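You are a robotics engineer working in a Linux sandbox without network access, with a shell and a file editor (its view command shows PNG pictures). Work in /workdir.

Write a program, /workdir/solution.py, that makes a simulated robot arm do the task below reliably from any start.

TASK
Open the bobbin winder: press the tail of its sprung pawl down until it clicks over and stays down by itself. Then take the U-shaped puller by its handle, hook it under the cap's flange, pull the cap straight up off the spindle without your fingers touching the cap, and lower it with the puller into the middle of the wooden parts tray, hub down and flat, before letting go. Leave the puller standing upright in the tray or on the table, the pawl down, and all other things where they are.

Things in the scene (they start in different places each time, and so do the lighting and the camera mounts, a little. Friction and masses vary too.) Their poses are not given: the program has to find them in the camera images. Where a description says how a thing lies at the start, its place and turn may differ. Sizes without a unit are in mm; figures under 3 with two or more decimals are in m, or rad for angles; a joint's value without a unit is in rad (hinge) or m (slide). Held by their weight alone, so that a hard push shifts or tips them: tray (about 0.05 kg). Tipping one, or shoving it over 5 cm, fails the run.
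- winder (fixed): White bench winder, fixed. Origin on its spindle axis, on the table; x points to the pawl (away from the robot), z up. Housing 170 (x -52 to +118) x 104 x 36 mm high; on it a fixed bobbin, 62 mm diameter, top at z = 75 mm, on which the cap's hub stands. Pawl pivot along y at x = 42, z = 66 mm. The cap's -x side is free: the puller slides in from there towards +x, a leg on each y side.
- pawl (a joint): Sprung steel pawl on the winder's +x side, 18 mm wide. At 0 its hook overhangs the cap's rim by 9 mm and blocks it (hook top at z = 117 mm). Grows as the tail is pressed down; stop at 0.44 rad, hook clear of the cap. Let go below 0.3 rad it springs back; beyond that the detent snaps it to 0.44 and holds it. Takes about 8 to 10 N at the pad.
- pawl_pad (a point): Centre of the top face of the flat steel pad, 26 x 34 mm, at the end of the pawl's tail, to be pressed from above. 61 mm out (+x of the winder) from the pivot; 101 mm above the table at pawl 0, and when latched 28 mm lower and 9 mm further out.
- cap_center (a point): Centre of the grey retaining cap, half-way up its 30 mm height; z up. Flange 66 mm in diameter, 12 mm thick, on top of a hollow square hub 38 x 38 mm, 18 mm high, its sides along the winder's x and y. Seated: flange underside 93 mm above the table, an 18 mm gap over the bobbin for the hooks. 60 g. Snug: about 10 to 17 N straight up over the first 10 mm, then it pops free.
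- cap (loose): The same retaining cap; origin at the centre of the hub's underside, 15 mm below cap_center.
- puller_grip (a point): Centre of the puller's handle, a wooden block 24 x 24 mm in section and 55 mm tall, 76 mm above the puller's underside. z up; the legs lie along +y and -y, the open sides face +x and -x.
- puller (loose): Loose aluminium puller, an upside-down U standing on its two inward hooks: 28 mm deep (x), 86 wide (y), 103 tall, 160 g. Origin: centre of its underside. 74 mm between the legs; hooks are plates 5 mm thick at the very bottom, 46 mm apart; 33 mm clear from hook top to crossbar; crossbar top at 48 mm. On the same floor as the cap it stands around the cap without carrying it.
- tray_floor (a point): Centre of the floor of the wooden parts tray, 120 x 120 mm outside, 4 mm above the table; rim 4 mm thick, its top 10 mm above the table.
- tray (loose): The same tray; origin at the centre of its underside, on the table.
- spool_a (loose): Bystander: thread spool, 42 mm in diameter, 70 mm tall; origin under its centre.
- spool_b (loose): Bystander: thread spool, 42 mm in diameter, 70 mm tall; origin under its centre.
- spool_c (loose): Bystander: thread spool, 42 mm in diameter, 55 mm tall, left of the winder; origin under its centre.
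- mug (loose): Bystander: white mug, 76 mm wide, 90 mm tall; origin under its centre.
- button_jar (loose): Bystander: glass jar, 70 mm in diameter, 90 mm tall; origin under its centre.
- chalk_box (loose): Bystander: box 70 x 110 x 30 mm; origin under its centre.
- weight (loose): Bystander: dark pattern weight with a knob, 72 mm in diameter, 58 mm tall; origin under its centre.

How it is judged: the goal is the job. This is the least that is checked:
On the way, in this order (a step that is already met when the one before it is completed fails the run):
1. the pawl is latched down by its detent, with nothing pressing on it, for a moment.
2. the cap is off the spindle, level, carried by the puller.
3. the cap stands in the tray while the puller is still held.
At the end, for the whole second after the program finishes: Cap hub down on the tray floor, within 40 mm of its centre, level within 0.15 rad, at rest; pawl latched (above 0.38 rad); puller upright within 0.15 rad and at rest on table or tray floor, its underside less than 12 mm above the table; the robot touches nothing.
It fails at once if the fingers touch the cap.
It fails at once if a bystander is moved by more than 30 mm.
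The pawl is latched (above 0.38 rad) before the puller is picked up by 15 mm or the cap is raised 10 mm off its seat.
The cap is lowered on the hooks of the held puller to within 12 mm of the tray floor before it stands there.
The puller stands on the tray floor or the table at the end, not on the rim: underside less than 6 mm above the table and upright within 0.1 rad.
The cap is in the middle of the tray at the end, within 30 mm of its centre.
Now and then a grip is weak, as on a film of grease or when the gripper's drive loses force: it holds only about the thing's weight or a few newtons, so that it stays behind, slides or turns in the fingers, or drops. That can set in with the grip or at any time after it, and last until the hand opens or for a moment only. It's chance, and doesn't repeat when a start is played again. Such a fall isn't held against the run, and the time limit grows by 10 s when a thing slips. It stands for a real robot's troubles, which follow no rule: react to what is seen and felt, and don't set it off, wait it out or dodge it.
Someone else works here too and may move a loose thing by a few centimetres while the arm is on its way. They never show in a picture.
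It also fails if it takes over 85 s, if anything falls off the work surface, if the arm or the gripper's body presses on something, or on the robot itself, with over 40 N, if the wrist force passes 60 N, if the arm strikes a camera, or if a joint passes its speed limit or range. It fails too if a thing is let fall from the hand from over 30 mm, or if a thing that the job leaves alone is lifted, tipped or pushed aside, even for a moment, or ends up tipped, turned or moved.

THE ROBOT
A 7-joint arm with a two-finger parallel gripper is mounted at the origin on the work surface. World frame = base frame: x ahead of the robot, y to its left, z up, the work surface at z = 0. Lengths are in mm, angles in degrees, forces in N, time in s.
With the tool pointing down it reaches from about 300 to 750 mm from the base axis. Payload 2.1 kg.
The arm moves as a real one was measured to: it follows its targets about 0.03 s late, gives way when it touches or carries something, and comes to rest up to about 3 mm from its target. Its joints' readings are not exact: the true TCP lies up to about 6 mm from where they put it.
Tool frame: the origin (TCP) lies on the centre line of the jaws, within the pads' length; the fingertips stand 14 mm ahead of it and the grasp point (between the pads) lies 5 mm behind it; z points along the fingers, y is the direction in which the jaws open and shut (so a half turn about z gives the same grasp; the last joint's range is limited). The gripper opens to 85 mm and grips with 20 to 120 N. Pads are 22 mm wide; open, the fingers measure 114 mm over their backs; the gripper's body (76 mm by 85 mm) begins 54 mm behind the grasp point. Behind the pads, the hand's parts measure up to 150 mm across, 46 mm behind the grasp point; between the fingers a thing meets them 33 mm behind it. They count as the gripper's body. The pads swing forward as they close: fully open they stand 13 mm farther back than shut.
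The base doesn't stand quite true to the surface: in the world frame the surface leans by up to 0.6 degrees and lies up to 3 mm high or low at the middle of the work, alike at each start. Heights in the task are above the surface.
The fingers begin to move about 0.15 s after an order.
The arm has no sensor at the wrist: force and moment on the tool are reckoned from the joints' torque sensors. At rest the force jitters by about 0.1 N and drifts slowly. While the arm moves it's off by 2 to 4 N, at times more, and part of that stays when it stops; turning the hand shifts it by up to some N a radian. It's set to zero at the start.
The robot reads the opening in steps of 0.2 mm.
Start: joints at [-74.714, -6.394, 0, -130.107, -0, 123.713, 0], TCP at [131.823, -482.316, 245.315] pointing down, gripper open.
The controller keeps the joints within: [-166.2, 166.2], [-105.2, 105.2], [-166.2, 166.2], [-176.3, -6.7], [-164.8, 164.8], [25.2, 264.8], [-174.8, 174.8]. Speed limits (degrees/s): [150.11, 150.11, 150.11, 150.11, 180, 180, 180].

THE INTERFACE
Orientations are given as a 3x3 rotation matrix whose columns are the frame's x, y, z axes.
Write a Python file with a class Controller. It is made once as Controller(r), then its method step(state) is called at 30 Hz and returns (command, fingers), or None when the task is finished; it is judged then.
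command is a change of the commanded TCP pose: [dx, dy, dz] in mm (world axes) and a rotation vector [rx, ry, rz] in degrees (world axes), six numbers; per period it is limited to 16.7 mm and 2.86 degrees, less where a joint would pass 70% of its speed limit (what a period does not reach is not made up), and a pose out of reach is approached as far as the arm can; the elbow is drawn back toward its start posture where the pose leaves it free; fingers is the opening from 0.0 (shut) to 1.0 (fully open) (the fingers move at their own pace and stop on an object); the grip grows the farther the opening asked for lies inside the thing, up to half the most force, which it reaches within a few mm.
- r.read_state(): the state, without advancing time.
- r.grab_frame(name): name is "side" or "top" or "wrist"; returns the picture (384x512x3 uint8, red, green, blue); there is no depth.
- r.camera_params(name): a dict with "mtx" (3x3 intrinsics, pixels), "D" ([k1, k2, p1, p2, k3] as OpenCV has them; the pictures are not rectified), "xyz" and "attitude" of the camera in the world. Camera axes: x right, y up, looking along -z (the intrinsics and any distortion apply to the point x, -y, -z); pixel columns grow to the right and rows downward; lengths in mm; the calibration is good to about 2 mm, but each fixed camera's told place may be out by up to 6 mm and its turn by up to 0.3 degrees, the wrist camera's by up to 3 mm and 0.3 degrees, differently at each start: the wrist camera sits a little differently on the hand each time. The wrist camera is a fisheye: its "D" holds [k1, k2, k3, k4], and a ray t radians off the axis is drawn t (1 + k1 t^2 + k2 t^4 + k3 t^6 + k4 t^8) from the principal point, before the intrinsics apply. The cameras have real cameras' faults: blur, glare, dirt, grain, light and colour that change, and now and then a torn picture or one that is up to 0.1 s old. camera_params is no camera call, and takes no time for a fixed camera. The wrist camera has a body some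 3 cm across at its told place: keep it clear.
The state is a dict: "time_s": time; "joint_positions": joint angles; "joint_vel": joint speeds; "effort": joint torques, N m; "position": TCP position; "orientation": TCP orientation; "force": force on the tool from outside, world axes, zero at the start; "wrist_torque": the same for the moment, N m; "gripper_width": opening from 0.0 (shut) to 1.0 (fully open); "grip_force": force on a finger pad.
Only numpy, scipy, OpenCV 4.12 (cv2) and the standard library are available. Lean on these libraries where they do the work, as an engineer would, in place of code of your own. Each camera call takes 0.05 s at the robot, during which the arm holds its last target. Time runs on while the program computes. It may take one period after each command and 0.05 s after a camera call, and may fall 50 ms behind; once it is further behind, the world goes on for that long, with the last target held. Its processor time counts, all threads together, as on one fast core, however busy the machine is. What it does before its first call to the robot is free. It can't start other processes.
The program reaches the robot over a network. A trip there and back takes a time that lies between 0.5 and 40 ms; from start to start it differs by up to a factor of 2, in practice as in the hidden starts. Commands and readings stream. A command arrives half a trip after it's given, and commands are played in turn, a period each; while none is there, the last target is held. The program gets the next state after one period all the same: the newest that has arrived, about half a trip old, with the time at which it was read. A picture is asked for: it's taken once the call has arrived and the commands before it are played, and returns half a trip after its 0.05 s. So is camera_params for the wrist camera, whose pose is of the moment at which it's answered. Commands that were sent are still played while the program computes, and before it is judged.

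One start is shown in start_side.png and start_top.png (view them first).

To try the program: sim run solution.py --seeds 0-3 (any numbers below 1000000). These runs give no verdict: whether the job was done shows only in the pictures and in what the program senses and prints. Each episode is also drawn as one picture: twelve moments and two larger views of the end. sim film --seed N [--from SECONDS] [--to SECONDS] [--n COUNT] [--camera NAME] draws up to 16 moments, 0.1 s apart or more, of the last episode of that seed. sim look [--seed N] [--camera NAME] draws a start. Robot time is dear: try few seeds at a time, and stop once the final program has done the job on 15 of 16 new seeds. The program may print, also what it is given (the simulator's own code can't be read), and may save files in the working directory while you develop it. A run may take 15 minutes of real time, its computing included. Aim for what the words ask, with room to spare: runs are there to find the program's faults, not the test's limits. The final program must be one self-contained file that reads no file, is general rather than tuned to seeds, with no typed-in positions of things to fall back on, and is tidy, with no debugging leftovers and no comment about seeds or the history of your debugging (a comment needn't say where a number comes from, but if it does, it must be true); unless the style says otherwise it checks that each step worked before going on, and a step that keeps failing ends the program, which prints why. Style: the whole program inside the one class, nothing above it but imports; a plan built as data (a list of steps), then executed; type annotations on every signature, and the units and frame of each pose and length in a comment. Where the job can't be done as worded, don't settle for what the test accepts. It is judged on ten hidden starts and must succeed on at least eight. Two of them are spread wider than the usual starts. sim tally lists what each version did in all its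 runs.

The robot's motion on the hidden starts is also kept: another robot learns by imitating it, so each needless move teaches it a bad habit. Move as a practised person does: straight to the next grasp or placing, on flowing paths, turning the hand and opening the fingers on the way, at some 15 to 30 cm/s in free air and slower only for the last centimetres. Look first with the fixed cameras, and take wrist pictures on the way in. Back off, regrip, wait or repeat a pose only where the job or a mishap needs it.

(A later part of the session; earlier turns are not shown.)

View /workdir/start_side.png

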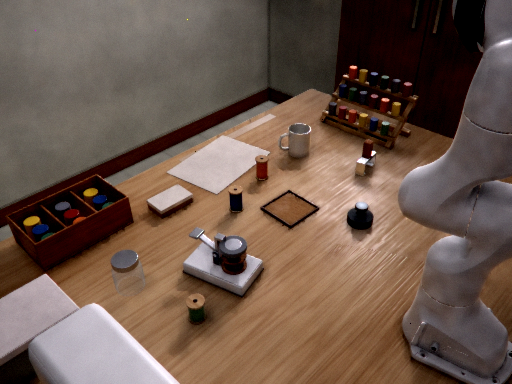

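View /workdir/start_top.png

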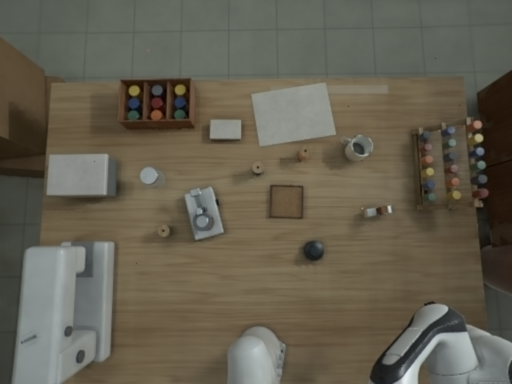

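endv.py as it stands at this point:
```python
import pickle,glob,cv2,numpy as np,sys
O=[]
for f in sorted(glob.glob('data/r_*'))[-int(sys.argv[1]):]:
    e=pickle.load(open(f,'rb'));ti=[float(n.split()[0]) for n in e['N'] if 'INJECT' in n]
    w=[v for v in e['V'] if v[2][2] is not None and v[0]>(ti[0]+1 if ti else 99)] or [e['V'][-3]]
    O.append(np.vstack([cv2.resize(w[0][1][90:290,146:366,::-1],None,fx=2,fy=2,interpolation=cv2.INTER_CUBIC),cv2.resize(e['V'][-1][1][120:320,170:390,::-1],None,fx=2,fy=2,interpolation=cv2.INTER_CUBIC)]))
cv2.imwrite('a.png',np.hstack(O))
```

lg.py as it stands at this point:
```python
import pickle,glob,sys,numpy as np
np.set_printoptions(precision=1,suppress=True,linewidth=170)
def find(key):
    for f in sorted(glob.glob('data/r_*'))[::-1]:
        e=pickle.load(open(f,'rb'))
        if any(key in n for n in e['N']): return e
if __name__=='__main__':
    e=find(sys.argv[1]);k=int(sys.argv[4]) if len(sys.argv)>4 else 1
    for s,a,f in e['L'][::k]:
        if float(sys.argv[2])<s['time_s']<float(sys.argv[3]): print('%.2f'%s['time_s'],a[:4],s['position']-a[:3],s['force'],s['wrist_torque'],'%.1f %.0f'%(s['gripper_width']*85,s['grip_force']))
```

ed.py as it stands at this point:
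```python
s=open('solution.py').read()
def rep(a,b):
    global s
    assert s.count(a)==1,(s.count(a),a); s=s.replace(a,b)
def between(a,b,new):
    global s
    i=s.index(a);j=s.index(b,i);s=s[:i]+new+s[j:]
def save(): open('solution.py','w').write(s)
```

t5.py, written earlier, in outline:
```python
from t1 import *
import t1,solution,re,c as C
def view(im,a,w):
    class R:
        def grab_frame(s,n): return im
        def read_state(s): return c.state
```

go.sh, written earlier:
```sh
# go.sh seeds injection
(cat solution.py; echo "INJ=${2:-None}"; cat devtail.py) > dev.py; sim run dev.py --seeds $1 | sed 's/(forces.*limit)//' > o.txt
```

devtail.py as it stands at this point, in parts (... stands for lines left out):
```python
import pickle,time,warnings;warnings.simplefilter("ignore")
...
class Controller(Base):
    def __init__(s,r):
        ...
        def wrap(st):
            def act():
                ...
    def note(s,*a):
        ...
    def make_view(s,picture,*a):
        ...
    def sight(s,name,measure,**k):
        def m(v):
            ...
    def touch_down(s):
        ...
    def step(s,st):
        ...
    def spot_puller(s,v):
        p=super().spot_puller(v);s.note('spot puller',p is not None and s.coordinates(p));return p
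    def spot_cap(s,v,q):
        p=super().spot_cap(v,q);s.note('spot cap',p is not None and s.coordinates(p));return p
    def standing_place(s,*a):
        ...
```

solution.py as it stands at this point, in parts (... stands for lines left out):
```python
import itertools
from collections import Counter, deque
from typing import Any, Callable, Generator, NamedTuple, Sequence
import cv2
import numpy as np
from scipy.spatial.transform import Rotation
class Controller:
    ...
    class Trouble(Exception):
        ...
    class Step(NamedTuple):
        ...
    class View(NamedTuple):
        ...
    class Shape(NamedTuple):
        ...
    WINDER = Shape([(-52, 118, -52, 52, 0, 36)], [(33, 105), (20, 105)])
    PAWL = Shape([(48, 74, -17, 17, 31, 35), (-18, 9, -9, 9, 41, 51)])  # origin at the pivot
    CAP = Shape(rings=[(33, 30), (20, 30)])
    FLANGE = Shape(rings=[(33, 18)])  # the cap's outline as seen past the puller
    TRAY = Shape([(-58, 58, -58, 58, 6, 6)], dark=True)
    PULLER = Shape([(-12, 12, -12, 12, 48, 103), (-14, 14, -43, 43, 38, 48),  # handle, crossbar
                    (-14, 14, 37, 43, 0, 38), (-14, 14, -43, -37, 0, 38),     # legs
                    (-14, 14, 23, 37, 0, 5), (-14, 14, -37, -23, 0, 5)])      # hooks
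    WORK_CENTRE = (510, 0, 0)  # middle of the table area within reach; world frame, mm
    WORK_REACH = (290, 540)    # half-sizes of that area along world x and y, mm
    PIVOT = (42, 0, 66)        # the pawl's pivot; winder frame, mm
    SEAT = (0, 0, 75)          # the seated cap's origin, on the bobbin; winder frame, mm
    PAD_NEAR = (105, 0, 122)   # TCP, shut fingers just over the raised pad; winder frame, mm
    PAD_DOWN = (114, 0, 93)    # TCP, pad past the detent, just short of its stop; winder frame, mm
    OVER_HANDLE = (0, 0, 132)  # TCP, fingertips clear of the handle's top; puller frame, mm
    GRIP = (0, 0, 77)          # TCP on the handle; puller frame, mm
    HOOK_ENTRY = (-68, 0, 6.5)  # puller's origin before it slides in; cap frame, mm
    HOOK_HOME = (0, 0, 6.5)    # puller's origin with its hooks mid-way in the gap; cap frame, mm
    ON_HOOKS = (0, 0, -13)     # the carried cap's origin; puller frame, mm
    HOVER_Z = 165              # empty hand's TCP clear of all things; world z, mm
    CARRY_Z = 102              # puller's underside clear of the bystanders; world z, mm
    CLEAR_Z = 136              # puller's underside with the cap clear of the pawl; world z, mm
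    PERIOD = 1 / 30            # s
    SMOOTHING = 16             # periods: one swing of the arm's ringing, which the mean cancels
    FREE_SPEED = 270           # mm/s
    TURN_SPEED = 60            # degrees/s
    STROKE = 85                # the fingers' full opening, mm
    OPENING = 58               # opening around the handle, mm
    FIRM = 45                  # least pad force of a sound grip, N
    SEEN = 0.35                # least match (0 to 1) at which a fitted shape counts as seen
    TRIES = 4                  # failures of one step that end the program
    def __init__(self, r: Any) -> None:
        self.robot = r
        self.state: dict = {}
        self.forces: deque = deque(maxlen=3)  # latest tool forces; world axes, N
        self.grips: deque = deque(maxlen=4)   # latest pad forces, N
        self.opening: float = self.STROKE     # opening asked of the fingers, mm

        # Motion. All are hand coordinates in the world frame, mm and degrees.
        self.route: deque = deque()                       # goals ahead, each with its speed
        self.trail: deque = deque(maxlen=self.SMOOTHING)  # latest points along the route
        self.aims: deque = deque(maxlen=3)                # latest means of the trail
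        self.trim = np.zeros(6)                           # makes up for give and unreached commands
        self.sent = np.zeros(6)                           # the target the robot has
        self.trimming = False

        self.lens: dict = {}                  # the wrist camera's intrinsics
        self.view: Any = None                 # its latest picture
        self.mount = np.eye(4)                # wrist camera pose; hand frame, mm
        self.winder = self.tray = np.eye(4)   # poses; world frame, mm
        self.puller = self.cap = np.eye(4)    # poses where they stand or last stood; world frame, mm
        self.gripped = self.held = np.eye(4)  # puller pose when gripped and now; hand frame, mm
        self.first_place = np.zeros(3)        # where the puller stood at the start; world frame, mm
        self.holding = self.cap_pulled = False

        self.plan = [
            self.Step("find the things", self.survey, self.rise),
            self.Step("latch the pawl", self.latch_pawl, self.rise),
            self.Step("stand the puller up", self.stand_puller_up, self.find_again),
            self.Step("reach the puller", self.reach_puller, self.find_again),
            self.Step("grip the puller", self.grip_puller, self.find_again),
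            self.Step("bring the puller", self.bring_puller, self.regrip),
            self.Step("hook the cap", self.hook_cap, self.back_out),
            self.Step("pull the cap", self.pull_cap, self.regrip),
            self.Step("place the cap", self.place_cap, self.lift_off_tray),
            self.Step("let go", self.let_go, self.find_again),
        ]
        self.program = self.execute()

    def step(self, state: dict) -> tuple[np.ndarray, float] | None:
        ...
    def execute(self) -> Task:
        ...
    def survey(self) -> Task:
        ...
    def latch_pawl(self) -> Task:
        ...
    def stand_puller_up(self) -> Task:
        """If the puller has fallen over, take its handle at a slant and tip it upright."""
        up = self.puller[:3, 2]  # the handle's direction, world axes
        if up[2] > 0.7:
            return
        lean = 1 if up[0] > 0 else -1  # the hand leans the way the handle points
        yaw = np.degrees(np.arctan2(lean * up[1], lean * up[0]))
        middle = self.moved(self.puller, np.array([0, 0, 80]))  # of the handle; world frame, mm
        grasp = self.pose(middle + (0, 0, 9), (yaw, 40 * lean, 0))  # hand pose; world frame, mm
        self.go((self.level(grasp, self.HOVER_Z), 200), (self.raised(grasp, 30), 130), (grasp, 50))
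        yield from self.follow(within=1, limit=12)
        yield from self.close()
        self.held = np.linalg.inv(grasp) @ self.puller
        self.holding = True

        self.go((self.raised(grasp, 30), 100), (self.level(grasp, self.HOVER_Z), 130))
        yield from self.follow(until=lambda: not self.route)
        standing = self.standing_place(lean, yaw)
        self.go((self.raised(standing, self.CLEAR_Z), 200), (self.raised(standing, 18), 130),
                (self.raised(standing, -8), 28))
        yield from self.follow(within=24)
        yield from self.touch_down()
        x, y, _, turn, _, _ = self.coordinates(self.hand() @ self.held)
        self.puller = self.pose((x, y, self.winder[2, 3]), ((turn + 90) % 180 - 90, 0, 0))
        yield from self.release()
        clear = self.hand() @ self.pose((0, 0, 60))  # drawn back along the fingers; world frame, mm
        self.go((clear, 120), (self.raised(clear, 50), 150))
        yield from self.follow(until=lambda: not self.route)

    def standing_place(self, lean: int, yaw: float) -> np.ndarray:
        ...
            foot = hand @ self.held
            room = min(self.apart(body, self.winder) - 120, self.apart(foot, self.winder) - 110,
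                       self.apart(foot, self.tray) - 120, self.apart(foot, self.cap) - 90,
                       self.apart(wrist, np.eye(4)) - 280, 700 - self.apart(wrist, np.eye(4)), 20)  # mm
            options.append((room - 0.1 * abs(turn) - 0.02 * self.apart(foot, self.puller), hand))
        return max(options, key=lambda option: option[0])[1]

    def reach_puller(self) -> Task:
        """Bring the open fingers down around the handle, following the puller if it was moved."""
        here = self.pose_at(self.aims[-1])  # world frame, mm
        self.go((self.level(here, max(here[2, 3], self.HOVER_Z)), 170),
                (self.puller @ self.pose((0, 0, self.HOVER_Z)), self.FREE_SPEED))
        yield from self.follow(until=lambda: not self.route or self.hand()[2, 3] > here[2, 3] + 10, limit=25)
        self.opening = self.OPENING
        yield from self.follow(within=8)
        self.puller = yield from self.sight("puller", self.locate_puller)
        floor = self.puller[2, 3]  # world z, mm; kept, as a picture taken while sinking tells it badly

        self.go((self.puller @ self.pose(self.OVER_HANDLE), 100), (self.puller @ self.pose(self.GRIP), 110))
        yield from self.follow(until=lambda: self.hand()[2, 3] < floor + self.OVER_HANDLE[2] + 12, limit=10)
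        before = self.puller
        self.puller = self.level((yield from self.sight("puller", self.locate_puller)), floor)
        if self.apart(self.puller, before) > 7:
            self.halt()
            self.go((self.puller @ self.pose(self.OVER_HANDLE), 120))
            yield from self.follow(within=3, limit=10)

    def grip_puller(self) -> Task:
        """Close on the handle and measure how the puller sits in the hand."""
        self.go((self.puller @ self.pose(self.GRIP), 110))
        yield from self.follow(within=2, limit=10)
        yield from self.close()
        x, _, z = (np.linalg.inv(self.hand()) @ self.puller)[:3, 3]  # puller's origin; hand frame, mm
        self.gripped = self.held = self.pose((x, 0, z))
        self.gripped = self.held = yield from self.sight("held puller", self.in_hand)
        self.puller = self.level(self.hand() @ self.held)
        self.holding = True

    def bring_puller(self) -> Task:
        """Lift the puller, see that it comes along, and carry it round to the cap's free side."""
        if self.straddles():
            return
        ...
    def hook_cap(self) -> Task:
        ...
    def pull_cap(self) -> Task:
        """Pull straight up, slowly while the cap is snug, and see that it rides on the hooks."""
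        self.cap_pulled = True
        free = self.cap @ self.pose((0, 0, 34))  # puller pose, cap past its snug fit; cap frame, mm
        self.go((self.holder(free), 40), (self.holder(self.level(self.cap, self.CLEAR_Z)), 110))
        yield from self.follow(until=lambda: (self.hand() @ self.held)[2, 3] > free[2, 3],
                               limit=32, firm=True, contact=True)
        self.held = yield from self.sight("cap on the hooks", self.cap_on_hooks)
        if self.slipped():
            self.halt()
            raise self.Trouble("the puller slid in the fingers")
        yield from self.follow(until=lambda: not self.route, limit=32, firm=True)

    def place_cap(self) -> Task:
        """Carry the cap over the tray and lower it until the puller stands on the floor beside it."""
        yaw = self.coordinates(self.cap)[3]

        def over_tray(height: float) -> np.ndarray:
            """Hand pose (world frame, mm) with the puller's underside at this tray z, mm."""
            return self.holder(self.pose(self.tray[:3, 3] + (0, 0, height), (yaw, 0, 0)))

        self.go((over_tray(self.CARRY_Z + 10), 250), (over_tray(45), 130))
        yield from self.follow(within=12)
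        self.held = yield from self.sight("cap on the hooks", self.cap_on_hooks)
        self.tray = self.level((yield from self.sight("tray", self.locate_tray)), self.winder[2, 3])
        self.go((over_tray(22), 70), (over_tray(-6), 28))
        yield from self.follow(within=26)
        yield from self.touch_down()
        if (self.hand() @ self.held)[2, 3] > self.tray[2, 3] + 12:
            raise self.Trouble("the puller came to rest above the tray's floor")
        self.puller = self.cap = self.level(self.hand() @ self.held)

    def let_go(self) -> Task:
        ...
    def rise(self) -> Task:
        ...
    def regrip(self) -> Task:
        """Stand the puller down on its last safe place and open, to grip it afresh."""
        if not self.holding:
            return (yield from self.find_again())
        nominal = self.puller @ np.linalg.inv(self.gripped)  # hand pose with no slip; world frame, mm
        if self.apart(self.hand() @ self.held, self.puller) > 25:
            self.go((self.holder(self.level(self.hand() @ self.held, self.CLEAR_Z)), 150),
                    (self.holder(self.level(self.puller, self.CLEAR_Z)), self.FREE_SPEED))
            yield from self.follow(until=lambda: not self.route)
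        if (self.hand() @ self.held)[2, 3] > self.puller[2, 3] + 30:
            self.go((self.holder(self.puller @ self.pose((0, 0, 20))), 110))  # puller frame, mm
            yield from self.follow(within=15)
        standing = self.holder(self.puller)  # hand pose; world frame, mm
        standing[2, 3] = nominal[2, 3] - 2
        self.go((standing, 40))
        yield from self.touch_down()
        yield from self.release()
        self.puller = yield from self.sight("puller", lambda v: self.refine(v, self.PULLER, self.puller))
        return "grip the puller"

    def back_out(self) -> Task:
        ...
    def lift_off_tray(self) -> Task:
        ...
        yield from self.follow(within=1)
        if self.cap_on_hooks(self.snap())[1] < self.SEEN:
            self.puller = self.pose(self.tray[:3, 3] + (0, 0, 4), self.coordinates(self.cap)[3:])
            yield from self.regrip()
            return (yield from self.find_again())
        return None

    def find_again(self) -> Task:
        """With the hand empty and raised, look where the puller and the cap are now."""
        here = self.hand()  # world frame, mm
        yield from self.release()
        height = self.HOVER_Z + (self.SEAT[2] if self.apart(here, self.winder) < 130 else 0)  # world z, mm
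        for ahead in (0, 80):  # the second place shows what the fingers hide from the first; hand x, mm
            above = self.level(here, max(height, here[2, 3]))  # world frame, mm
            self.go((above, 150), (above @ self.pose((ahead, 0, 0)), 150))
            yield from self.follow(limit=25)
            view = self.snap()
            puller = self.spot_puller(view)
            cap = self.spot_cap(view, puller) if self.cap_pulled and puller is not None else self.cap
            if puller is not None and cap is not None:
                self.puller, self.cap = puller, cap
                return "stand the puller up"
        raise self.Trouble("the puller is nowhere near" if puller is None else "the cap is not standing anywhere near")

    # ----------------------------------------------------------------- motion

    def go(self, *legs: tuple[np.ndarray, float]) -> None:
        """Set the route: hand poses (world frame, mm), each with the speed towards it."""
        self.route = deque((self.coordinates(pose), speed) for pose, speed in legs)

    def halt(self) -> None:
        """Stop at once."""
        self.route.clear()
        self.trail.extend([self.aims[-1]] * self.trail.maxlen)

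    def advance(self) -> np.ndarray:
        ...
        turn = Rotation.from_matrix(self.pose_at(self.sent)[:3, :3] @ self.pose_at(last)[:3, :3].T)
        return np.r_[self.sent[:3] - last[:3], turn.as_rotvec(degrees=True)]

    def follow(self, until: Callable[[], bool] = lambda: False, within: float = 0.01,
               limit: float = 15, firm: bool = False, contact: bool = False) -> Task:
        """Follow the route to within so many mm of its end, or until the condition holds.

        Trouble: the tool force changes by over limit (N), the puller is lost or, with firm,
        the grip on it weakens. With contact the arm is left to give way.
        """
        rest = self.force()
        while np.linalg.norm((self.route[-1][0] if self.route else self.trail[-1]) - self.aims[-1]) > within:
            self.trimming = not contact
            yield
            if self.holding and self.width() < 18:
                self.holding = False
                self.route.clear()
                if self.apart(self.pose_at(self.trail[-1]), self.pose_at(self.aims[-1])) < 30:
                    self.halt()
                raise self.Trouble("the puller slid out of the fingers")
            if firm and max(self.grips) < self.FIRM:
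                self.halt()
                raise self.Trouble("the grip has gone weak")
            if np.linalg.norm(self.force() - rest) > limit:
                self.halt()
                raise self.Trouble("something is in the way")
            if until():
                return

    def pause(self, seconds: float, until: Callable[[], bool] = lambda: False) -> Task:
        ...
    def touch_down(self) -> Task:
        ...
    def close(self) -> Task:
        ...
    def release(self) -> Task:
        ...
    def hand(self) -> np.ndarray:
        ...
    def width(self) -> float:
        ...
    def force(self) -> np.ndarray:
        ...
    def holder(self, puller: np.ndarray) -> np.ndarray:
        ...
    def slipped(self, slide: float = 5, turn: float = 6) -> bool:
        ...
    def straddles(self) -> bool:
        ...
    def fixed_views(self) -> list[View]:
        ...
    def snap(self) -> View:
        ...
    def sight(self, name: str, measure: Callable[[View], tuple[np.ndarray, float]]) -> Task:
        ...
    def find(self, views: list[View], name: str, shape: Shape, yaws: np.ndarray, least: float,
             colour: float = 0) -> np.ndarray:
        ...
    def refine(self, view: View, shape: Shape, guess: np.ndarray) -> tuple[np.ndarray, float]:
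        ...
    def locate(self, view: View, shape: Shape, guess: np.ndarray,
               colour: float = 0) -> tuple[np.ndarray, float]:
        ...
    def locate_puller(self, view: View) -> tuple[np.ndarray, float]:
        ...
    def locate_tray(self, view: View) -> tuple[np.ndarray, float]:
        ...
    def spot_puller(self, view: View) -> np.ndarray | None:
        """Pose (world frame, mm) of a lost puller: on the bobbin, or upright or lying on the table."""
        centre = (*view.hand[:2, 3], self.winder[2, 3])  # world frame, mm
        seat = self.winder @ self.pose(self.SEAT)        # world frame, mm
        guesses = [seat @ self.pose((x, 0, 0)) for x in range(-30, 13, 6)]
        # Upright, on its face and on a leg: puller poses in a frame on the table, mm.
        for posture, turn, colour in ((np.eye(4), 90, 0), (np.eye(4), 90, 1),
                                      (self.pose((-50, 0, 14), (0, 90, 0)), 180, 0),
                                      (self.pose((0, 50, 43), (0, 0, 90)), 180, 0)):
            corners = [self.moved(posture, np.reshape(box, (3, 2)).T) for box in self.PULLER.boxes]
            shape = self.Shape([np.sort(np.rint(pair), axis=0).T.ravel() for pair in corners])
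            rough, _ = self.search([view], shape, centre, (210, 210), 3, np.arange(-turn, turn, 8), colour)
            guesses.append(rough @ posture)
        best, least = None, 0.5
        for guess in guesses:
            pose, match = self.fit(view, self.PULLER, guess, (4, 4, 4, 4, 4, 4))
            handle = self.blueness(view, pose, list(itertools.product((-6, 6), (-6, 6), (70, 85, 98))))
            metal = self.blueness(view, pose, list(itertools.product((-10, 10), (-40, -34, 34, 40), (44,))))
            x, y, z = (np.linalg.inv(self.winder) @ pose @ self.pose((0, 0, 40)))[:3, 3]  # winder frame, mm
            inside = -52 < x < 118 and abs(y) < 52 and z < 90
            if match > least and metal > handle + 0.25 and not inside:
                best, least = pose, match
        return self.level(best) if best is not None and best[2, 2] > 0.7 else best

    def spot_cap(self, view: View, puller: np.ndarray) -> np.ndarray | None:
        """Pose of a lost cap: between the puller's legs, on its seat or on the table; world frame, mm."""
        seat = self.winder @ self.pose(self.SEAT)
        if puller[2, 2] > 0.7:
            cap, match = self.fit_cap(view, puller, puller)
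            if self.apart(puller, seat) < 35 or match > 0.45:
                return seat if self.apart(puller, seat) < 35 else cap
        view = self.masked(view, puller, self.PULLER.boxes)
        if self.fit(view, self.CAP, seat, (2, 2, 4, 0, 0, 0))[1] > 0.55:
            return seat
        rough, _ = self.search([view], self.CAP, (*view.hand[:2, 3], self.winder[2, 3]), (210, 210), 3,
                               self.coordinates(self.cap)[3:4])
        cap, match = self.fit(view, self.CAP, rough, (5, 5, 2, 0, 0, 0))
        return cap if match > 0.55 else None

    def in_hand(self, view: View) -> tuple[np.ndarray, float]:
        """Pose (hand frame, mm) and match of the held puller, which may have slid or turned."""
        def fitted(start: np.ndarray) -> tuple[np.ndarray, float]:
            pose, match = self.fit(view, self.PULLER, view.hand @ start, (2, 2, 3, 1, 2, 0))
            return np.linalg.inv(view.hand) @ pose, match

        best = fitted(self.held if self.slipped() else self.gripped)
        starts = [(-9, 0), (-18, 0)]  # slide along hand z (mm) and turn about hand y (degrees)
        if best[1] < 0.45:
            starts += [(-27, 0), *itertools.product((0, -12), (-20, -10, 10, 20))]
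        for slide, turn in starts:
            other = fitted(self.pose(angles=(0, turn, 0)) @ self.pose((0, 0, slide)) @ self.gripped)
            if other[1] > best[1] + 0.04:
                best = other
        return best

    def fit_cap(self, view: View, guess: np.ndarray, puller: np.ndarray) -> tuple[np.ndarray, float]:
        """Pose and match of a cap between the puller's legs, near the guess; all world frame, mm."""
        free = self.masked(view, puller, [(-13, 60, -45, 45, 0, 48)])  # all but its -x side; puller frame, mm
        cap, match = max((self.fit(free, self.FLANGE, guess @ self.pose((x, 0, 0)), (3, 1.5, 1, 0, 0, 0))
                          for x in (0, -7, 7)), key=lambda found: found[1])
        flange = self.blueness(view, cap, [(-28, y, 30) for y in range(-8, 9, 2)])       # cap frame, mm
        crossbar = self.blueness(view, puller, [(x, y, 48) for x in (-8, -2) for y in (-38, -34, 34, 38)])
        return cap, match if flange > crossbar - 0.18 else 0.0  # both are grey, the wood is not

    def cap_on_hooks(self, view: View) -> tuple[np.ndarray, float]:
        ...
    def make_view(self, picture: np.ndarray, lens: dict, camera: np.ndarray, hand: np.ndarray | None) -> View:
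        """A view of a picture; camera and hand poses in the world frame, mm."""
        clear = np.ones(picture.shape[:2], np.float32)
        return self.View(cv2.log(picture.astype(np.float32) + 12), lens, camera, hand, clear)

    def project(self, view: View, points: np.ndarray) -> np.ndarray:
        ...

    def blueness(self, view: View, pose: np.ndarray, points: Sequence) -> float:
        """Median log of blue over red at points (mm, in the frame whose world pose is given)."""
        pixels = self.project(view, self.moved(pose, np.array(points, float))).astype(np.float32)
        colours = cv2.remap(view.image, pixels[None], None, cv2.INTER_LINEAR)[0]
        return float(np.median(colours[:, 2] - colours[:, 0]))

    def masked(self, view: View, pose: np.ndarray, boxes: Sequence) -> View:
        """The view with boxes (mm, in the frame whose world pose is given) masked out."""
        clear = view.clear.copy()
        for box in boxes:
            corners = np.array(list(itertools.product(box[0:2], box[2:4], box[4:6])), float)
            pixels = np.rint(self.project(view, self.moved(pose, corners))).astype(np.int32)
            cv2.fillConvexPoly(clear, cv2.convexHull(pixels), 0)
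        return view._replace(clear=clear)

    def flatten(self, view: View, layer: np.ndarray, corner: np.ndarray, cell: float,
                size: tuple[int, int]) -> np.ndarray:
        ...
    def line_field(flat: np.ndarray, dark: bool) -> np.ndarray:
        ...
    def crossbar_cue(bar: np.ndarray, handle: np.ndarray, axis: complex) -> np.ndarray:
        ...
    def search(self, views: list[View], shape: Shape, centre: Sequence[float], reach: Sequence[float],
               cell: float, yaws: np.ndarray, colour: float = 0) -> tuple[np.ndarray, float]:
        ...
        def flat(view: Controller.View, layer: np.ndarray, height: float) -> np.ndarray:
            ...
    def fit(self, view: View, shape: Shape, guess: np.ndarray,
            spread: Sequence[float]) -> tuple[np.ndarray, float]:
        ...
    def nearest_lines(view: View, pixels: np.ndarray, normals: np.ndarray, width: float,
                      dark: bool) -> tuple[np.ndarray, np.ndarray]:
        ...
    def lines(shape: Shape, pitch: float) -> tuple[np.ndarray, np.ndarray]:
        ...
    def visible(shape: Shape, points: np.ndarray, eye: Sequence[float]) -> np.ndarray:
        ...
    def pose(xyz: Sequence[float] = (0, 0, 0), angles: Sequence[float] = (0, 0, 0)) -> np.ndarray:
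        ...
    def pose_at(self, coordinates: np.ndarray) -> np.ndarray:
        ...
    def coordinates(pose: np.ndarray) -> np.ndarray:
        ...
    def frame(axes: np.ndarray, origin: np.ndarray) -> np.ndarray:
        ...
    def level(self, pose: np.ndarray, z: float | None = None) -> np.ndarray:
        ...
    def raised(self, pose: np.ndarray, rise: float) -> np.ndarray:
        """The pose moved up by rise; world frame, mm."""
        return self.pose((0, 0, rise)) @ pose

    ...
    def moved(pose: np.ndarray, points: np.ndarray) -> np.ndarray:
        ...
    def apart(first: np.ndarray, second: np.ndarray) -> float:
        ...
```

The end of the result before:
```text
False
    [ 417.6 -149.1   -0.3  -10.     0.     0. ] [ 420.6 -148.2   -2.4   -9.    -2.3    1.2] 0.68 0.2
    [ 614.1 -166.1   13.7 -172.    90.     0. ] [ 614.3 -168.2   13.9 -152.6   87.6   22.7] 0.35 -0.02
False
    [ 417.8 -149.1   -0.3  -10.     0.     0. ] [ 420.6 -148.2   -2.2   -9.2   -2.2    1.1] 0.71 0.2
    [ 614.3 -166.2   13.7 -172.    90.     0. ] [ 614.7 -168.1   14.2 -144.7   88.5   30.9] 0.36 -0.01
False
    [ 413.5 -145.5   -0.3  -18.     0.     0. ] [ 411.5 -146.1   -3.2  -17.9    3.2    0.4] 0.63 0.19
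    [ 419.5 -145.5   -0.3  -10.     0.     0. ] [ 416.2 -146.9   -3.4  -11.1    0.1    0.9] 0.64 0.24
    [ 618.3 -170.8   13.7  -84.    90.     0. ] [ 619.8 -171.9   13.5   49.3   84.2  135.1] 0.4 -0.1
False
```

```bash
cd /workdir; sed -i 's/metal > handle + 0.25/metal > handle + 0.14/' solution.py; F='winder|held|hooks|STEP|drawn|printed| run$'
sh go.sh 23 "('bring the puller',38,25,8)"; grep -vE "$F" o.txt | cut -c1-200
sh go.sh 24-25 "('pull the cap',8,24.6,60)"; grep -vE "$F" o.txt | cut -c1-200
sh go.sh 26-29 "('place the cap',32,25,8)"; grep -vE "$F" o.txt | cut -c1-200; python3 endv.py 4
```

View /workdir/a.png

```text
seed 23: ran (26.32 s, 1.06 s of it while the program computed)
  peaks : {'wrist_N': 7.15, 'joint_speed': 0.24}; upsets: ['puller was moved 27 mm at 1.9 s']
    # 6.69 puller [ 526.  -112.8    1.1  -24.7    0.     0. ] 0.55
    # 7.35 puller [ 526.2 -113.2   -0.7  -24.     0.     0. ] 0.6
    # 10.07 INJECT [469.8 -26.9 180.2 -19.3   0.4  -0.1]
    10.6 s, hook the cap: the puller slid out of the fingers
    # 12.07 spot puller [431.5  28.5  -0.  -16.    0.    0. ]
    # 13.56 puller [431.8  29.   -0.3 -15.5   0.    0. ] 0.65
    # 14.15 puller [431.8  29.   -0.4 -15.1   0.    0. ] 0.63
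    # 22.02 tray [ 472.  -342.1   -1.5   -4.9    0.     0. ] 0.63
    # 23.57 touch [  2.    0.4   2.9 -10.5  -0.2   0.2] [-4.6  6.3  5.2]
    # 24.73 puller [ 474.6 -342.2    4.5  -15.6    0.     0. ] 0.6
    # 24.73 cap [ 476.5 -342.     4.6  -15.6    0.     0. ] 0.82
    Done: the pawl is latched, and the cap and the puller stand in the tray.
seed 24: ran (23.46 s, 0.3 s of it while the program computed)
  peaks : {'wrist_N': 7.35, 'joint_speed': 0.29}; upsets: ['puller was moved 35 mm at 2.0 s']
    # 7.02 puller [ 482.9 -168.7   -2.    24.6    0.     0. ] 0.46
    # 7.67 puller [ 483.5 -166.8   -4.6   24.6    0.     0. ] 0.53
    # 13.1 INJECT [474.  115.5 158.2  -0.2  -0.    0. ]
    13.4 s, pull the cap: the grip has gone weak
    # 14.37 touch [105.2 326.5  70.2  -7.4   0.2  -0. ] [ 0.6 -1.7  0.5]
    # 14.6 puller [475.1 113.6  72.6   0.2   0.    0. ] 0.57
    # 19.15 tray [ 415.1 -221.8   -3.5    7.4    0.     0. ] 0.82
    # 20.76 touch [ 1.7 -0.4  0.9 -7.3 -0.2 -0.1] [ 0.2 -1.9  3.9]
    # 21.89 puller [ 416.7 -222.9   -0.7   -0.4    0.     0. ] 0.61
    # 21.89 cap [ 421.1 -222.1   -0.7   -0.4    0.     0. ] 0.61
    Done: the pawl is latched, and the cap and the puller stand in the tray.
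seed 25: ran (24.16 s, 0.4 s of it while the program computed)
  peaks : {'wrist_N': 8.25, 'joint_speed': 0.36}
    # 7.28 puller [ 545.7 -370.2   -2.4  -18.5    0.     0. ] 0.53
    # 7.91 puller [ 546.7 -370.8   -5.1  -19.     0.     0. ] 0.61
    # 13.98 INJECT [464.6  47.1 158.9  -5.3  -0.9   0. ]
    14.2 s, pull the cap: the grip has gone weak
    # 15.25 touch [ 78.  261.9  71.3 -12.9   0.2  -0. ] [-0.6  1.   1.2]
    # 15.48 puller [465.1  46.1  72.3  -5.6   0.    0. ] 0.57
    # 19.63 tray [ 433.3 -224.8    1.4    9.1    0.     0. ] 0.79
    # 21.41 touch [  1.6  -0.7  -0.9 -14.5  -0.2  -0. ] [-0.1  0.2  3.7]
    # 22.57 puller [ 432.8 -226.3   -1.8   -5.     0.     0. ] 0.59
    # 22.57 cap [ 434.5 -226.4   -1.7   -5.     0.     0. ] 0.59
    Done: the pawl is latched, and the cap and the puller stand in the tray.
seed 26: ran (28.06 s, 1.07 s of it while the program computed)
  peaks : {'wrist_N': 6.94, 'joint_speed': 0.28}
    # 7.1 puller [503.6  19.4  -2.7   0.6   0.    0. ] 0.59
    # 7.72 puller [504.4  19.8  -6.5   0.7   0.    0. ] 0.6
    # 14.64 INJECT [481.3  11.  202.6   7.9   0.1   0.1]
    15.1 s, place the cap: the puller slid out of the fingers
    # 16.51 spot puller [471.6 -49.1  -2.9  15.2   0.    0. ]
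    # 16.51 spot cap [477.4 -47.4  -2.9  15.2   0.    0. ]
    # 17.95 puller [470.5 -45.8  -4.7  16.1   0.    0. ] 0.52
    # 18.54 puller [472.2 -49.   -7.3  14.8   0.    0. ] 0.56
    # 23.73 tray [ 508.9 -254.9    0.2    0.3    0.     0. ] 0.76
    # 25.29 touch [ 2.   0.2  1.7 15.  -0.3  0.1] [-1.6  1.9  5.9]
    # 26.49 puller [ 511.2 -254.2   -0.7   14.7    0.     0. ] 0.53
    # 26.49 cap [ 509.2 -254.3   -0.7   14.7    0.     0. ] 0.41
    Done: the pawl is latched, and the cap and the puller stand in the tray.
seed 27: stopped at 30.30 s: the force at the wrist passed 60 N (30.3 s, 3.27 s of it while the program computed)
  peaks : {'wrist_N': 60.57, 'joint_speed': 0.33}; upsets: ['puller was moved 32 mm at 7.1 s']
    # 8.12 puller [ 587.9 -328.2   -0.6   35.7    0.     0. ] 0.59
    # 8.85 puller [ 588.5 -325.1   -2.6   36.4    0.     0. ] 0.6
    # 16.63 INJECT [453.8 -34.4 200.8  11.6  -0.3   0.2]
    17.1 s, place the cap: the puller slid out of the fingers
    # 18.07 spot puller [ 409.1 -118.3    0.7   20.6    0.     0. ]
    # 18.07 spot cap False
    # 19.88 spot puller [ 409.4 -118.2    0.8   20.4    0.     0. ]
    # 19.88 spot cap False
    19.9 s, place the cap: the cap is not standing anywhere near
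    # 21.21 spot puller [ 408.6 -117.9    0.4   20.6    0.     0. ]
    # 21.21 spot cap False
    # 23.03 spot puller [ 409.2 -116.7    0.3   17.9    0.     0. ]
    # 23.03 spot cap [566.6 131.4  -0.5  11.8   0.    0. ]
    # 24.75 puller [ 409.  -117.6    0.2   20.3    0.     0. ] 0.59
    # 25.34 puller [ 408.2 -118.    -2.1   20.2    0.     0. ] 0.63
    29.0 s, hook the cap: something is in the way
    29.5 s, hook the cap: something is in the way
    30.0 s, hook the cap: something is in the way
seed 28: ran (29.72 s, 5.03 s of it while the program computed)
  peaks : {'wrist_N': 8.7, 'joint_speed': 0.39}
    # 8.2 puller [ 521.6 -329.2   -1.9   11.5    0.     0. ] 0.63
    # 8.79 puller [ 521.6 -325.7   -3.4   11.4    0.     0. ] 0.63
    # 17.38 INJECT [499.   61.4 200.2 -18.2  -0.1   0.1]
    17.9 s, place the cap: the puller slid out of the fingers
    # 19.08 spot puller [ 562.2    8.4   13.6 -103.4   85.7  -67.4]
    # 19.08 spot cap False
    # 20.96 spot puller [ 560.6    9.    14.1 -106.    85.8  -69.9]
    # 20.96 spot cap False
    21.0 s, place the cap: the cap is not standing anywhere near
    # 22.31 spot puller [ 560.8    8.7   13.8 -104.7   85.9  -69. ]
    # 22.31 spot cap False
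    # 24.16 spot puller [ 559.    10.3   14.4 -127.3   87.6  -90.8]
    # 24.16 spot cap False
    24.2 s, place the cap: the cap is not standing anywhere near
    # 25.52 spot puller [ 558.8    9.9   14.7 -126.2   88.   -89.6]
    # 25.52 spot cap False
    # 27.39 spot puller [ 557.6   10.9   15.1 -130.5   87.6  -92.8]
    # 27.39 spot cap False
    27.4 s, place the cap: the cap is not standing anywhere near
    Giving up: 'place the cap' failed 4 times.
seed 29: ran (29.76 s, 1.07 s of it while the program computed)
  peaks : {'wrist_N': 7.83, 'joint_speed': 0.3}
    # 8.53 puller [ 428.5 -356.6    0.2    2.7    0.     0. ] 0.59
    # 9.12 puller [ 429.9 -357.2   -0.8    0.6    0.     0. ] 0.66
    # 17.32 INJECT [505.8   8.8 199.7   1.6   0.2   0. ]
    17.8 s, place the cap: the puller slid out of the fingers
    # 18.78 spot puller [495.7 -51.3   3.2   0.5   0.    0. ]
    # 18.78 spot cap [503.4 -51.8   3.1   0.5   0.    0. ]
    # 20.18 puller [496.  -51.3   2.3   0.5   0.    0. ] 0.57
    # 20.78 puller [496.9 -51.2   1.1   0.6   0.    0. ] 0.61
    # 25.49 tray [ 508.6 -132.5   -0.8   -1.3    0.     0. ] 0.78
    # 26.98 touch [ 1.3 -0.2  3.8  1.8 -0.1 -0. ] [-7.   2.1  3.3]
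    # 28.18 puller [ 509.2 -132.2    4.1   -0.7    0.     0. ] 0.67
    # 28.18 cap [ 505.3 -132.     4.    -0.7    0.     0. ] 0.62
    Done: the pawl is latched, and the cap and the puller stand in the tray.
```

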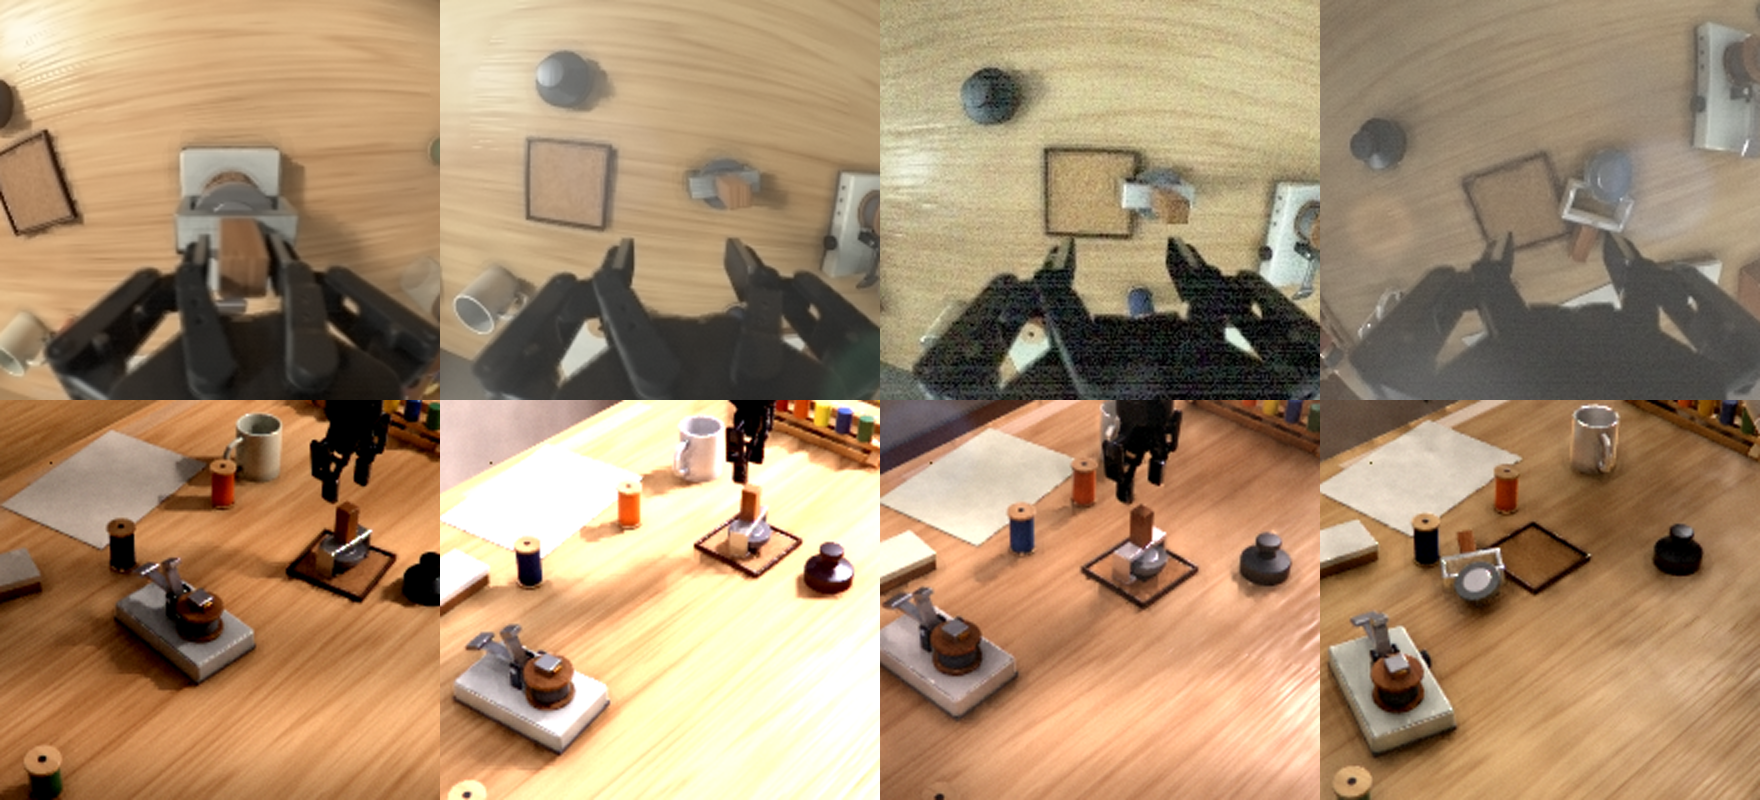

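```bash
cd /workdir; cat > gap.py <<'E'
from lg import *
import re
R=[]
for f in sorted(glob.glob('data/r_*'))[int(sys.argv[1]):]:
    e=pickle.load(open(f,'rb'));N=e['N']
    def g(k): return [(float(n.split()[0]),np.array([float(x) for x in re.search(r'\[(.*?)\]',n)[1].split()]),n) for n in N if k in n]
    tp=[float(n.split()[0]) for n in N if 'STEP pull' in n]
    if len(tp)!=1 or not g('touch'): continue
    t=np.array([s['time_s'] for s,_,_ in e['L']]);z=np.array([s['position'][2] for s,_,_ in e['L']]);F=np.array([s['force'][2] for s,_,_ in e['L']]);G=np.array([s['grip_force'] for s,_,_ in e['L']])
    i=np.searchsorted(t,tp[0]);j=i+np.argmax(F[i:]<F[i-3:i].mean()-3.2);w=g(' winder [')[-1][1];h=[x for x in g('held puller') if x[0]<=tp[0]]
    k=np.nonzero((G[:i]<30))[0][-1]+2;pu=[x for x in g(' puller [') if x[0]<t[k] and 'held' not in x[2]]
    zc=(z[j]+z[j-1])/2
    # winder z minus puller-floor z, by touch
    dz=zc-z[k]-88
    print('gap %.1f'%(zc-z[i]),'true dz %.1f'%dz,'winder',w[:3],'puller',pu[-2][1][:3],'floor by held %.1f'%(z[k]+h[0][1][2]),'held',np.array([x[1][2] for x in h]),'peak %.1f'%(F[i:i+40].min()-F[i-3:i].mean()),'touch',g('touch')[-1][1][2])
    R.append((zc-z[i],dz,*(w[:2]-pu[-2][1][:2])))
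R=np.array(R);print(R[:,:2].mean(0),R[:,:2].std(0));A=np.c_[R[:,2:],np.ones(len(R))];c=np.linalg.lstsq(A,R[:,1],rcond=None)[0];print(c*1000,(A@c-R[:,1]).std())
E
python3 gap.py 0
```

```text
gap 7.1 true dz -0.2 winder [408.6 195.8  -1.5] puller [ 628.8 -283.2    0. ] floor by held -0.4 held [-76.7 -76.9 -77. ] peak -5.8 touch 3.6
gap 10.6 true dz 2.7 winder [549.6 126.4  -1.8] puller [ 491.2 -364.1   -2. ] floor by held -0.7 held [-75.1 -74.6 -74.6] peak -7.4 touch 3.3
gap 7.0 true dz 0.4 winder [471.1 218.    2.2] puller [ 603.6 -177.6   -1. ] floor by held 2.5 held [-72.8 -72.6 -72.7] peak -6.8 touch 8.1
gap 6.7 true dz 2.5 winder [566.5 241.4  -1.5] puller [ 499.9 -298.    -2.4] floor by held -3.7 held [-77.8 -78.6 -77.7] peak -6.9 touch -1.8
gap 7.9 true dz 1.7 winder [440.9 204.   -0.2] puller [ 398.6 -335.5   -1.3] floor by held -1.2 held [-76.2 -75.2 -75.3] peak -7.1 touch 0.1
gap 7.1 true dz 0.8 winder [509.9 148.6   0.2] puller [502.6 -93.6  -0.9] floor by held -0.2 held [-75.8 -75.5 -75.4] peak -7.3 touch 4.2
gap 5.4 true dz 1.8 winder [529.8 170.   -1.2] puller [461.8 -41.3  -4.1] floor by held -4.7 held [-77.2 -77.4 -76.4] peak -7.4 touch 0.8
gap 12.3 true dz -28.0 winder [575.8  92.1  -0.2] puller [571.5 -93.4  -1.9] floor by held 33.7 held [-76.2 -75.4 -76.1] peak -7.7 touch 3.3
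gap 4.2 true dz 0.5 winder [429.8 283.1  -1.5] puller [561.  -59.2  -2.4] floor by held -3.7 held [-77.8 -77.9 -78.3] peak -4.9 touch 0.4
gap 5.4 true dz 1.5 winder [566.5 208.8   2.1] puller [ 570.9 -136.2   -1.2] floor by held 0.1 held [-75.1 -74.7 -75.4] peak -6.4 touch 0.5
gap 8.3 true dz 0.1 winder [443.4  88.   -1.4] puller [590.3 -62.8  -0.8] floor by held -1.9 held [-77.6 -77.  -75.4] peak -5.4 touch 2.7
gap 6.5 true dz 2.0 winder [523.3 138.1   1.4] puller [ 511.3 -460.3   -2. ] floor by held -0.2 held [-74.4 -74.1 -74.5] peak -7.0 touch 2.1
gap 7.8 true dz 4.3 winder [607.6 168.2   2. ] puller [ 609.9 -210.2   -2.5] floor by held -1.7 held [-75.6 -75.1 -74.6] peak -6.5 touch 7.2
gap 8.2 true dz 1.8 winder [430.9  90.7  -0.7] puller [ 411.  -267.4   -0.5] floor by held -1.3 held [-75.5 -74.6 -75.1 -74.6] peak -8.1 touch 6.3
gap 6.3 true dz -0.6 winder [420.2  65.8  -0.1] puller [ 500.9 -148.1   -0.8] floor by held -0.3 held [-75.4 -75.5 -74.7 -74.4] peak -4.9 touch 4.2
gap 5.2 true dz -0.3 winder [510.2  54.3   0.1] puller [ 628.9 -273.1   -1. ] floor by held -0.1 held [-75.  -74.9 -75.7 -74.3] peak -6.0 touch 4.5
gap 6.6 true dz 1.5 winder [578.9 148.9   2.4] puller [518.1 -90.1  -1.3] floor by held 0.6 held [-72.3 -70.8 -71.7 -71. ] peak -7.0 touch 8.1
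gap 5.4 true dz 0.7 winder [523.2  73.4  -0.8] puller [442.4 -62.9  -6. ] floor by held -1.5 held [-76.2 -76.1 -75.5 -77.1 -75.6] peak -6.2 touch 3.7
gap 7.0 true dz 0.7 winder [471.8  49.8  -0.3] puller [ 418.6 -145.7   -4.2] floor by held -3.6 held [-77.  -76.8 -77.2 -74.2 -73.2 -73.8 -73.8] peak -6.4 touch 6.2
gap 5.8 true dz -0.7 winder [580.2  54.6   0.7] puller [ 639.2 -216.7   -2.2] floor by held -0.7 held [-76.1 -75.2 -76.2 -73.3 -74.7 -73.4] peak -5.8 touch 3.1
gap 7.6 true dz 2.5 winder [516.3  81.4   1.4] puller [431.8  29.   -0.3] floor by held -0.8 held [-78.2 -78.5 -77.2 -76.8 -77.4 -77.9] peak -5.6 touch 2.9
[ 7.1 -0.2] [1.8 6.3]
[    7.4    11.5 -3745.6] 6.084406388843295
```

```bash
cd /workdir; cp solution.py v1.py; python3 - <<'E'
from ed import *
# haze
rep('''        clear = np.ones(picture.shape[:2], np.float32)
        return self.View(cv2.log(picture.astype(np.float32) + 12), lens, camera, hand, clear)
''','''        light = picture.astype(np.float32) + 12
        if hand is not None:  # the black gripper shows how much haze lies over the picture
            black, middle = np.percentile(light[130:290:4, 190:330:4].mean(axis=2), (12, 75))
            light = np.maximum(light - np.float32(black), 0) + np.float32(0.35 * (middle - black) + 1)
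        return self.View(cv2.log(light), lens, camera, hand, np.ones(picture.shape[:2], np.float32))
''')
# guard
rep('''            self.trimming = not contact
''','''            self.trimming = not contact and np.linalg.norm(self.force() - rest) < 6
''')
rep('''            if np.linalg.norm(self.force() - rest) > limit:
                self.halt()
''','''            push = self.force() - rest  # world axes, N
            if np.linalg.norm(push) > limit:
                self.halt()
                self.go((self.pose(12 * push / np.linalg.norm(push)) @ self.pose_at(self.aims[-1]), 120))
                yield from self.pause(0.6)
''')
rep('''        Trouble: the tool force changes by over limit (N), the puller is lost or, with firm,
        the grip on it weakens. With contact the arm is left to give way.
''','''        Trouble: the tool force changes by over limit (N), and the hand backs off; the puller is
        lost; or, with firm, the grip on it weakens. With contact the arm is left to give way.
''')
# height fusion
between("        self.gripped = self.held = self.pose((x, 0, z))","        self.holding = True",'''        self.gripped = self.held = self.pose((x, 0, z))
        self.height_error = 0.0
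        self.held = yield from self.sight("held puller", self.in_hand)
        seen = (self.hand() @ self.held)[2, 3]  # of the floor it stands on; world z, mm
        known = self.winder[2, 3] + (self.SEAT[2] if seen > 40 else 0)
        self.height_error = float(np.clip((seen - known) / 2, -3, 3))
        self.gripped = self.held = self.raised(self.held, -self.height_error)
        self.puller = self.level(self.hand() @ self.held)
''')
rep("            return np.linalg.inv(view.hand) @ pose, match","            return self.raised(np.linalg.inv(view.hand) @ pose, -self.height_error), match")
rep('"""The pose moved up by rise; world frame, mm."""','"""The pose moved by rise (mm) along z of the frame in which it is given."""')
rep("""        self.first_place = np.zeros(3) ""","""        self.height_error = 0.0               # how much too high pictures put the held puller, mm
        self.lost_at = np.eye(4)              # hand pose when a thing was lost; world frame, mm
        self.first_place = np.zeros(3) """)
rep("self.holding = self.cap_pulled = False","self.holding = self.cap_pulled = self.cap_lost = False")
# cap search
between("    def find_again(","    # ----------------------------------------------------------------- motion",'''    def find_again(self) -> Task:
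        """Open the hand and look where the puller is now."""
        self.lost_at, self.cap_lost = self.level(self.hand()), self.cap_pulled
        yield from self.release()
        self.puller = yield from self.look_around("puller", self.spot_puller)
        if self.cap_lost:  # it will be near the puller's foot
            self.cap = self.pose(self.puller[:3, 3], self.coordinates(self.cap)[3:])
        return "stand the puller up"

    def look_around(self, name: str, spot: Callable[[View], np.ndarray | None]) -> Task:
        """Return the pose (world frame, mm) that spot finds from above where a thing was lost."""
        height = self.HOVER_Z + (self.SEAT[2] if self.apart(self.lost_at, self.winder) < 130 else 0)
        above = self.level(self.lost_at, max(height, self.lost_at[2, 3]))  # hand pose; world frame, mm
        for ahead in (0, 80):  # the second place shows what the fingers hide from the first; hand x, mm
            here = self.pose_at(self.aims[-1])  # world frame, mm
            self.go((self.level(here, max(above[2, 3], here[2, 3])), 150), (above @ self.pose((ahead, 0, 0)), 200))
            yield from self.follow(limit=25)
            yield from self.pause(0.1)
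            found = spot(self.snap())
            if found is not None:
                return found
        raise self.Trouble(f"the {name} cannot be found in a pose in which it can be taken")

''')
rep('''    def reach_puller(''','''    def find_cap(self) -> Task:
        """If the cap was lost with the puller, look where it stands."""
        if self.cap_lost:
            self.cap = yield from self.look_around("cap", self.spot_cap)
            self.cap_lost = False

    def reach_puller(''')
rep('''            self.Step("reach the puller"''','''            self.Step("find the cap", self.find_cap, self.rise),
            self.Step("reach the puller"''')
between("    def spot_cap(","    def in_hand(",'''    def spot_cap(self, view: View) -> np.ndarray | None:
        """Pose of a lost cap: on its seat, between the puller's legs or on the table; world frame, mm."""
        seat = self.winder @ self.pose(self.SEAT)  # world frame, mm
        free = self.masked(view, self.puller, self.PULLER.boxes[:4])
        if self.apart(self.puller, seat) < 35 or self.fit(free, self.CAP, seat, (2, 2, 4, 0, 0, 0))[1] > 0.6:
            return seat
        rough, _ = self.search([free], self.CAP, (*view.hand[:2, 3], self.winder[2, 3]), (210, 210), 3,
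                               self.coordinates(self.cap)[3:4])
        around = np.exp(1j * np.linspace(0, 2 * np.pi, 24))
        best, least = None, 0.38
        for guess in (rough, *(self.puller @ self.pose((x, 0, 0)) for x in range(-24, 25, 6))):
            pose, match = self.fit(free, self.CAP, guess, (3, 3, 1, 0, 0, 0))
            flange, table = (self.blueness(free, pose, [(r * p.real, r * p.imag, 30) for p in around])
                             for r in (27, 50))  # cap frame, mm
            if match > least and flange > table + 0.14 and not self.in_housing(pose):
                best, least = pose, match
        return best

    def in_housing(self, pose: np.ndarray) -> bool:
        """Whether a pose (world frame, mm) lies within the winder, where nothing can be."""
        x, y, z = (np.linalg.inv(self.winder) @ pose)[:3, 3]  # winder frame, mm
        return -60 < x < 126 and abs(y) < 60 and z < 50

''')
rep('''            x, y, z = (np.linalg.inv(self.winder) @ pose @ self.pose((0, 0, 40)))[:3, 3]  # winder frame, mm
            inside = -52 < x < 118 and abs(y) < 52 and z < 90
''','')
rep("and not inside:","and not self.in_housing(pose):")
between("        pixels = self.project(view, self.moved(pose, np.array(points, float)))","    def masked(",'''        pixels = self.project(view, self.moved(pose, np.array(points, float))).astype(np.float32)[None]
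        colours = cv2.remap(view.image, pixels, None, cv2.INTER_LINEAR)[0]
        colours = colours[cv2.remap(view.clear, pixels, None, cv2.INTER_NEAREST)[0] > 0]
        return float(np.median(colours[:, 2] - colours[:, 0])) if len(colours) else np.nan

''')
rep('"""Median log of blue over red at points (mm, in the frame whose world pose is given)."""','"""Median log of blue over red at the unhidden points (mm, in the frame of this world pose)."""')
rep("return cap, match if flange > crossbar - 0.18 else 0.0","return cap, 0.0 if flange < crossbar - 0.22 else match")
rep('''        return "grip the puller"
''','''        if self.straddles() and self.fit_cap(self.view, self.puller, self.puller)[1] < self.SEEN:
            return (yield from self.find_again())
        return "grip the puller"
''')
save()
E
sed -i 's/def spot_cap(s,v,q)/def spot_cap(s,v)/; s/spot_cap(v,q)/spot_cap(v)/' devtail.py
cat > t10.py <<'E'
from t5 import *
import t5,v1,collections
for mod in v1,solution:
  c=t5.c=mod.Controller(None);S=collections.defaultdict(list)
  for f in sorted(glob.glob('data/r_*'))[16:]:
    e=pickle.load(open(f,'rb'))
    for v,q,_ in list(notes(e,' winder [')): S['winder'].append(c.refine(v,c.WINDER,c.pose_at(q))[1])
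    for v,q,_ in [x for x in notes({**e,'N':[n for n in e['N'] if 'held' not in n and 'spot' not in n]},' puller [')][:2]: S['puller'].append(c.refine(v,c.PULLER,c.pose_at(q))[1])
    for v,q,_ in list(notes(e,'held puller'))[:4]: c.held=c.gripped=c.pose_at(q);S['held'].append(c.in_hand(v)[1])
    for v,q,_ in list(notes(e,'held puller'))[:2]: c.held=c.gripped=c.pose_at(q);S['nocap'].append(-c.cap_on_hooks(v)[1])
    for v,q,_ in notes(e,'cap on the hooks'):
        c.held=c.gripped=c.pose_at(q);P=v.hand@c.held;cap,m=c.fit_cap(v,P@c.pose(c.ON_HOOKS),P);S['cap'].append(m)
        S['grey'].append(c.blueness(v, cap, [(-28, y, 30) for y in range(-8, 9, 2)])-c.blueness(v, P, [(x, y, 48) for x in (-8, -2) for y in (-38, -34, 34, 38)]))
    for v,q,_ in notes(e,' cap ['):
        P=c.pose_at(q);S['endcap'].append(c.fit_cap(v,P,P)[1])
  for k,v in S.items(): print(k,len(v),np.sort(v)[:5].round(2).tolist(),round(np.median(v),2))
E
python3 t10.py 2>&1 | grep -v -i "warn\|euler"
```

```text
winder 34 [0.5, 0.51, 0.52, 0.52, 0.54] 0.65
puller 34 [0.46, 0.53, 0.55, 0.57, 0.57] 0.62
held 60 [0.48, 0.49, 0.49, 0.5, 0.51] 0.63
nocap 34 [-0.0, -0.0, -0.0, -0.0, -0.0] 0.0
cap 27 [0.4, 0.42, 0.5, 0.52, 0.56] 0.67
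grey 27 [-0.08, -0.05, -0.05, -0.04, -0.04] -0.0
endcap 14 [0.43, 0.47, 0.57, 0.59, 0.59] 0.64
winder 34 [0.45, 0.47, 0.47, 0.47, 0.49] 0.66
puller 34 [0.43, 0.5, 0.53, 0.54, 0.54] 0.63
held 60 [0.51, 0.51, 0.52, 0.53, 0.54] 0.62
nocap 34 [-0.0, -0.0, -0.0, -0.0, -0.0] 0.0
cap 27 [0.47, 0.48, 0.51, 0.54, 0.55] 0.67
grey 27 [-0.1, -0.08, -0.04, -0.04, -0.04] -0.0
endcap 14 [0.51, 0.53, 0.56, 0.58, 0.61] 0.62
```

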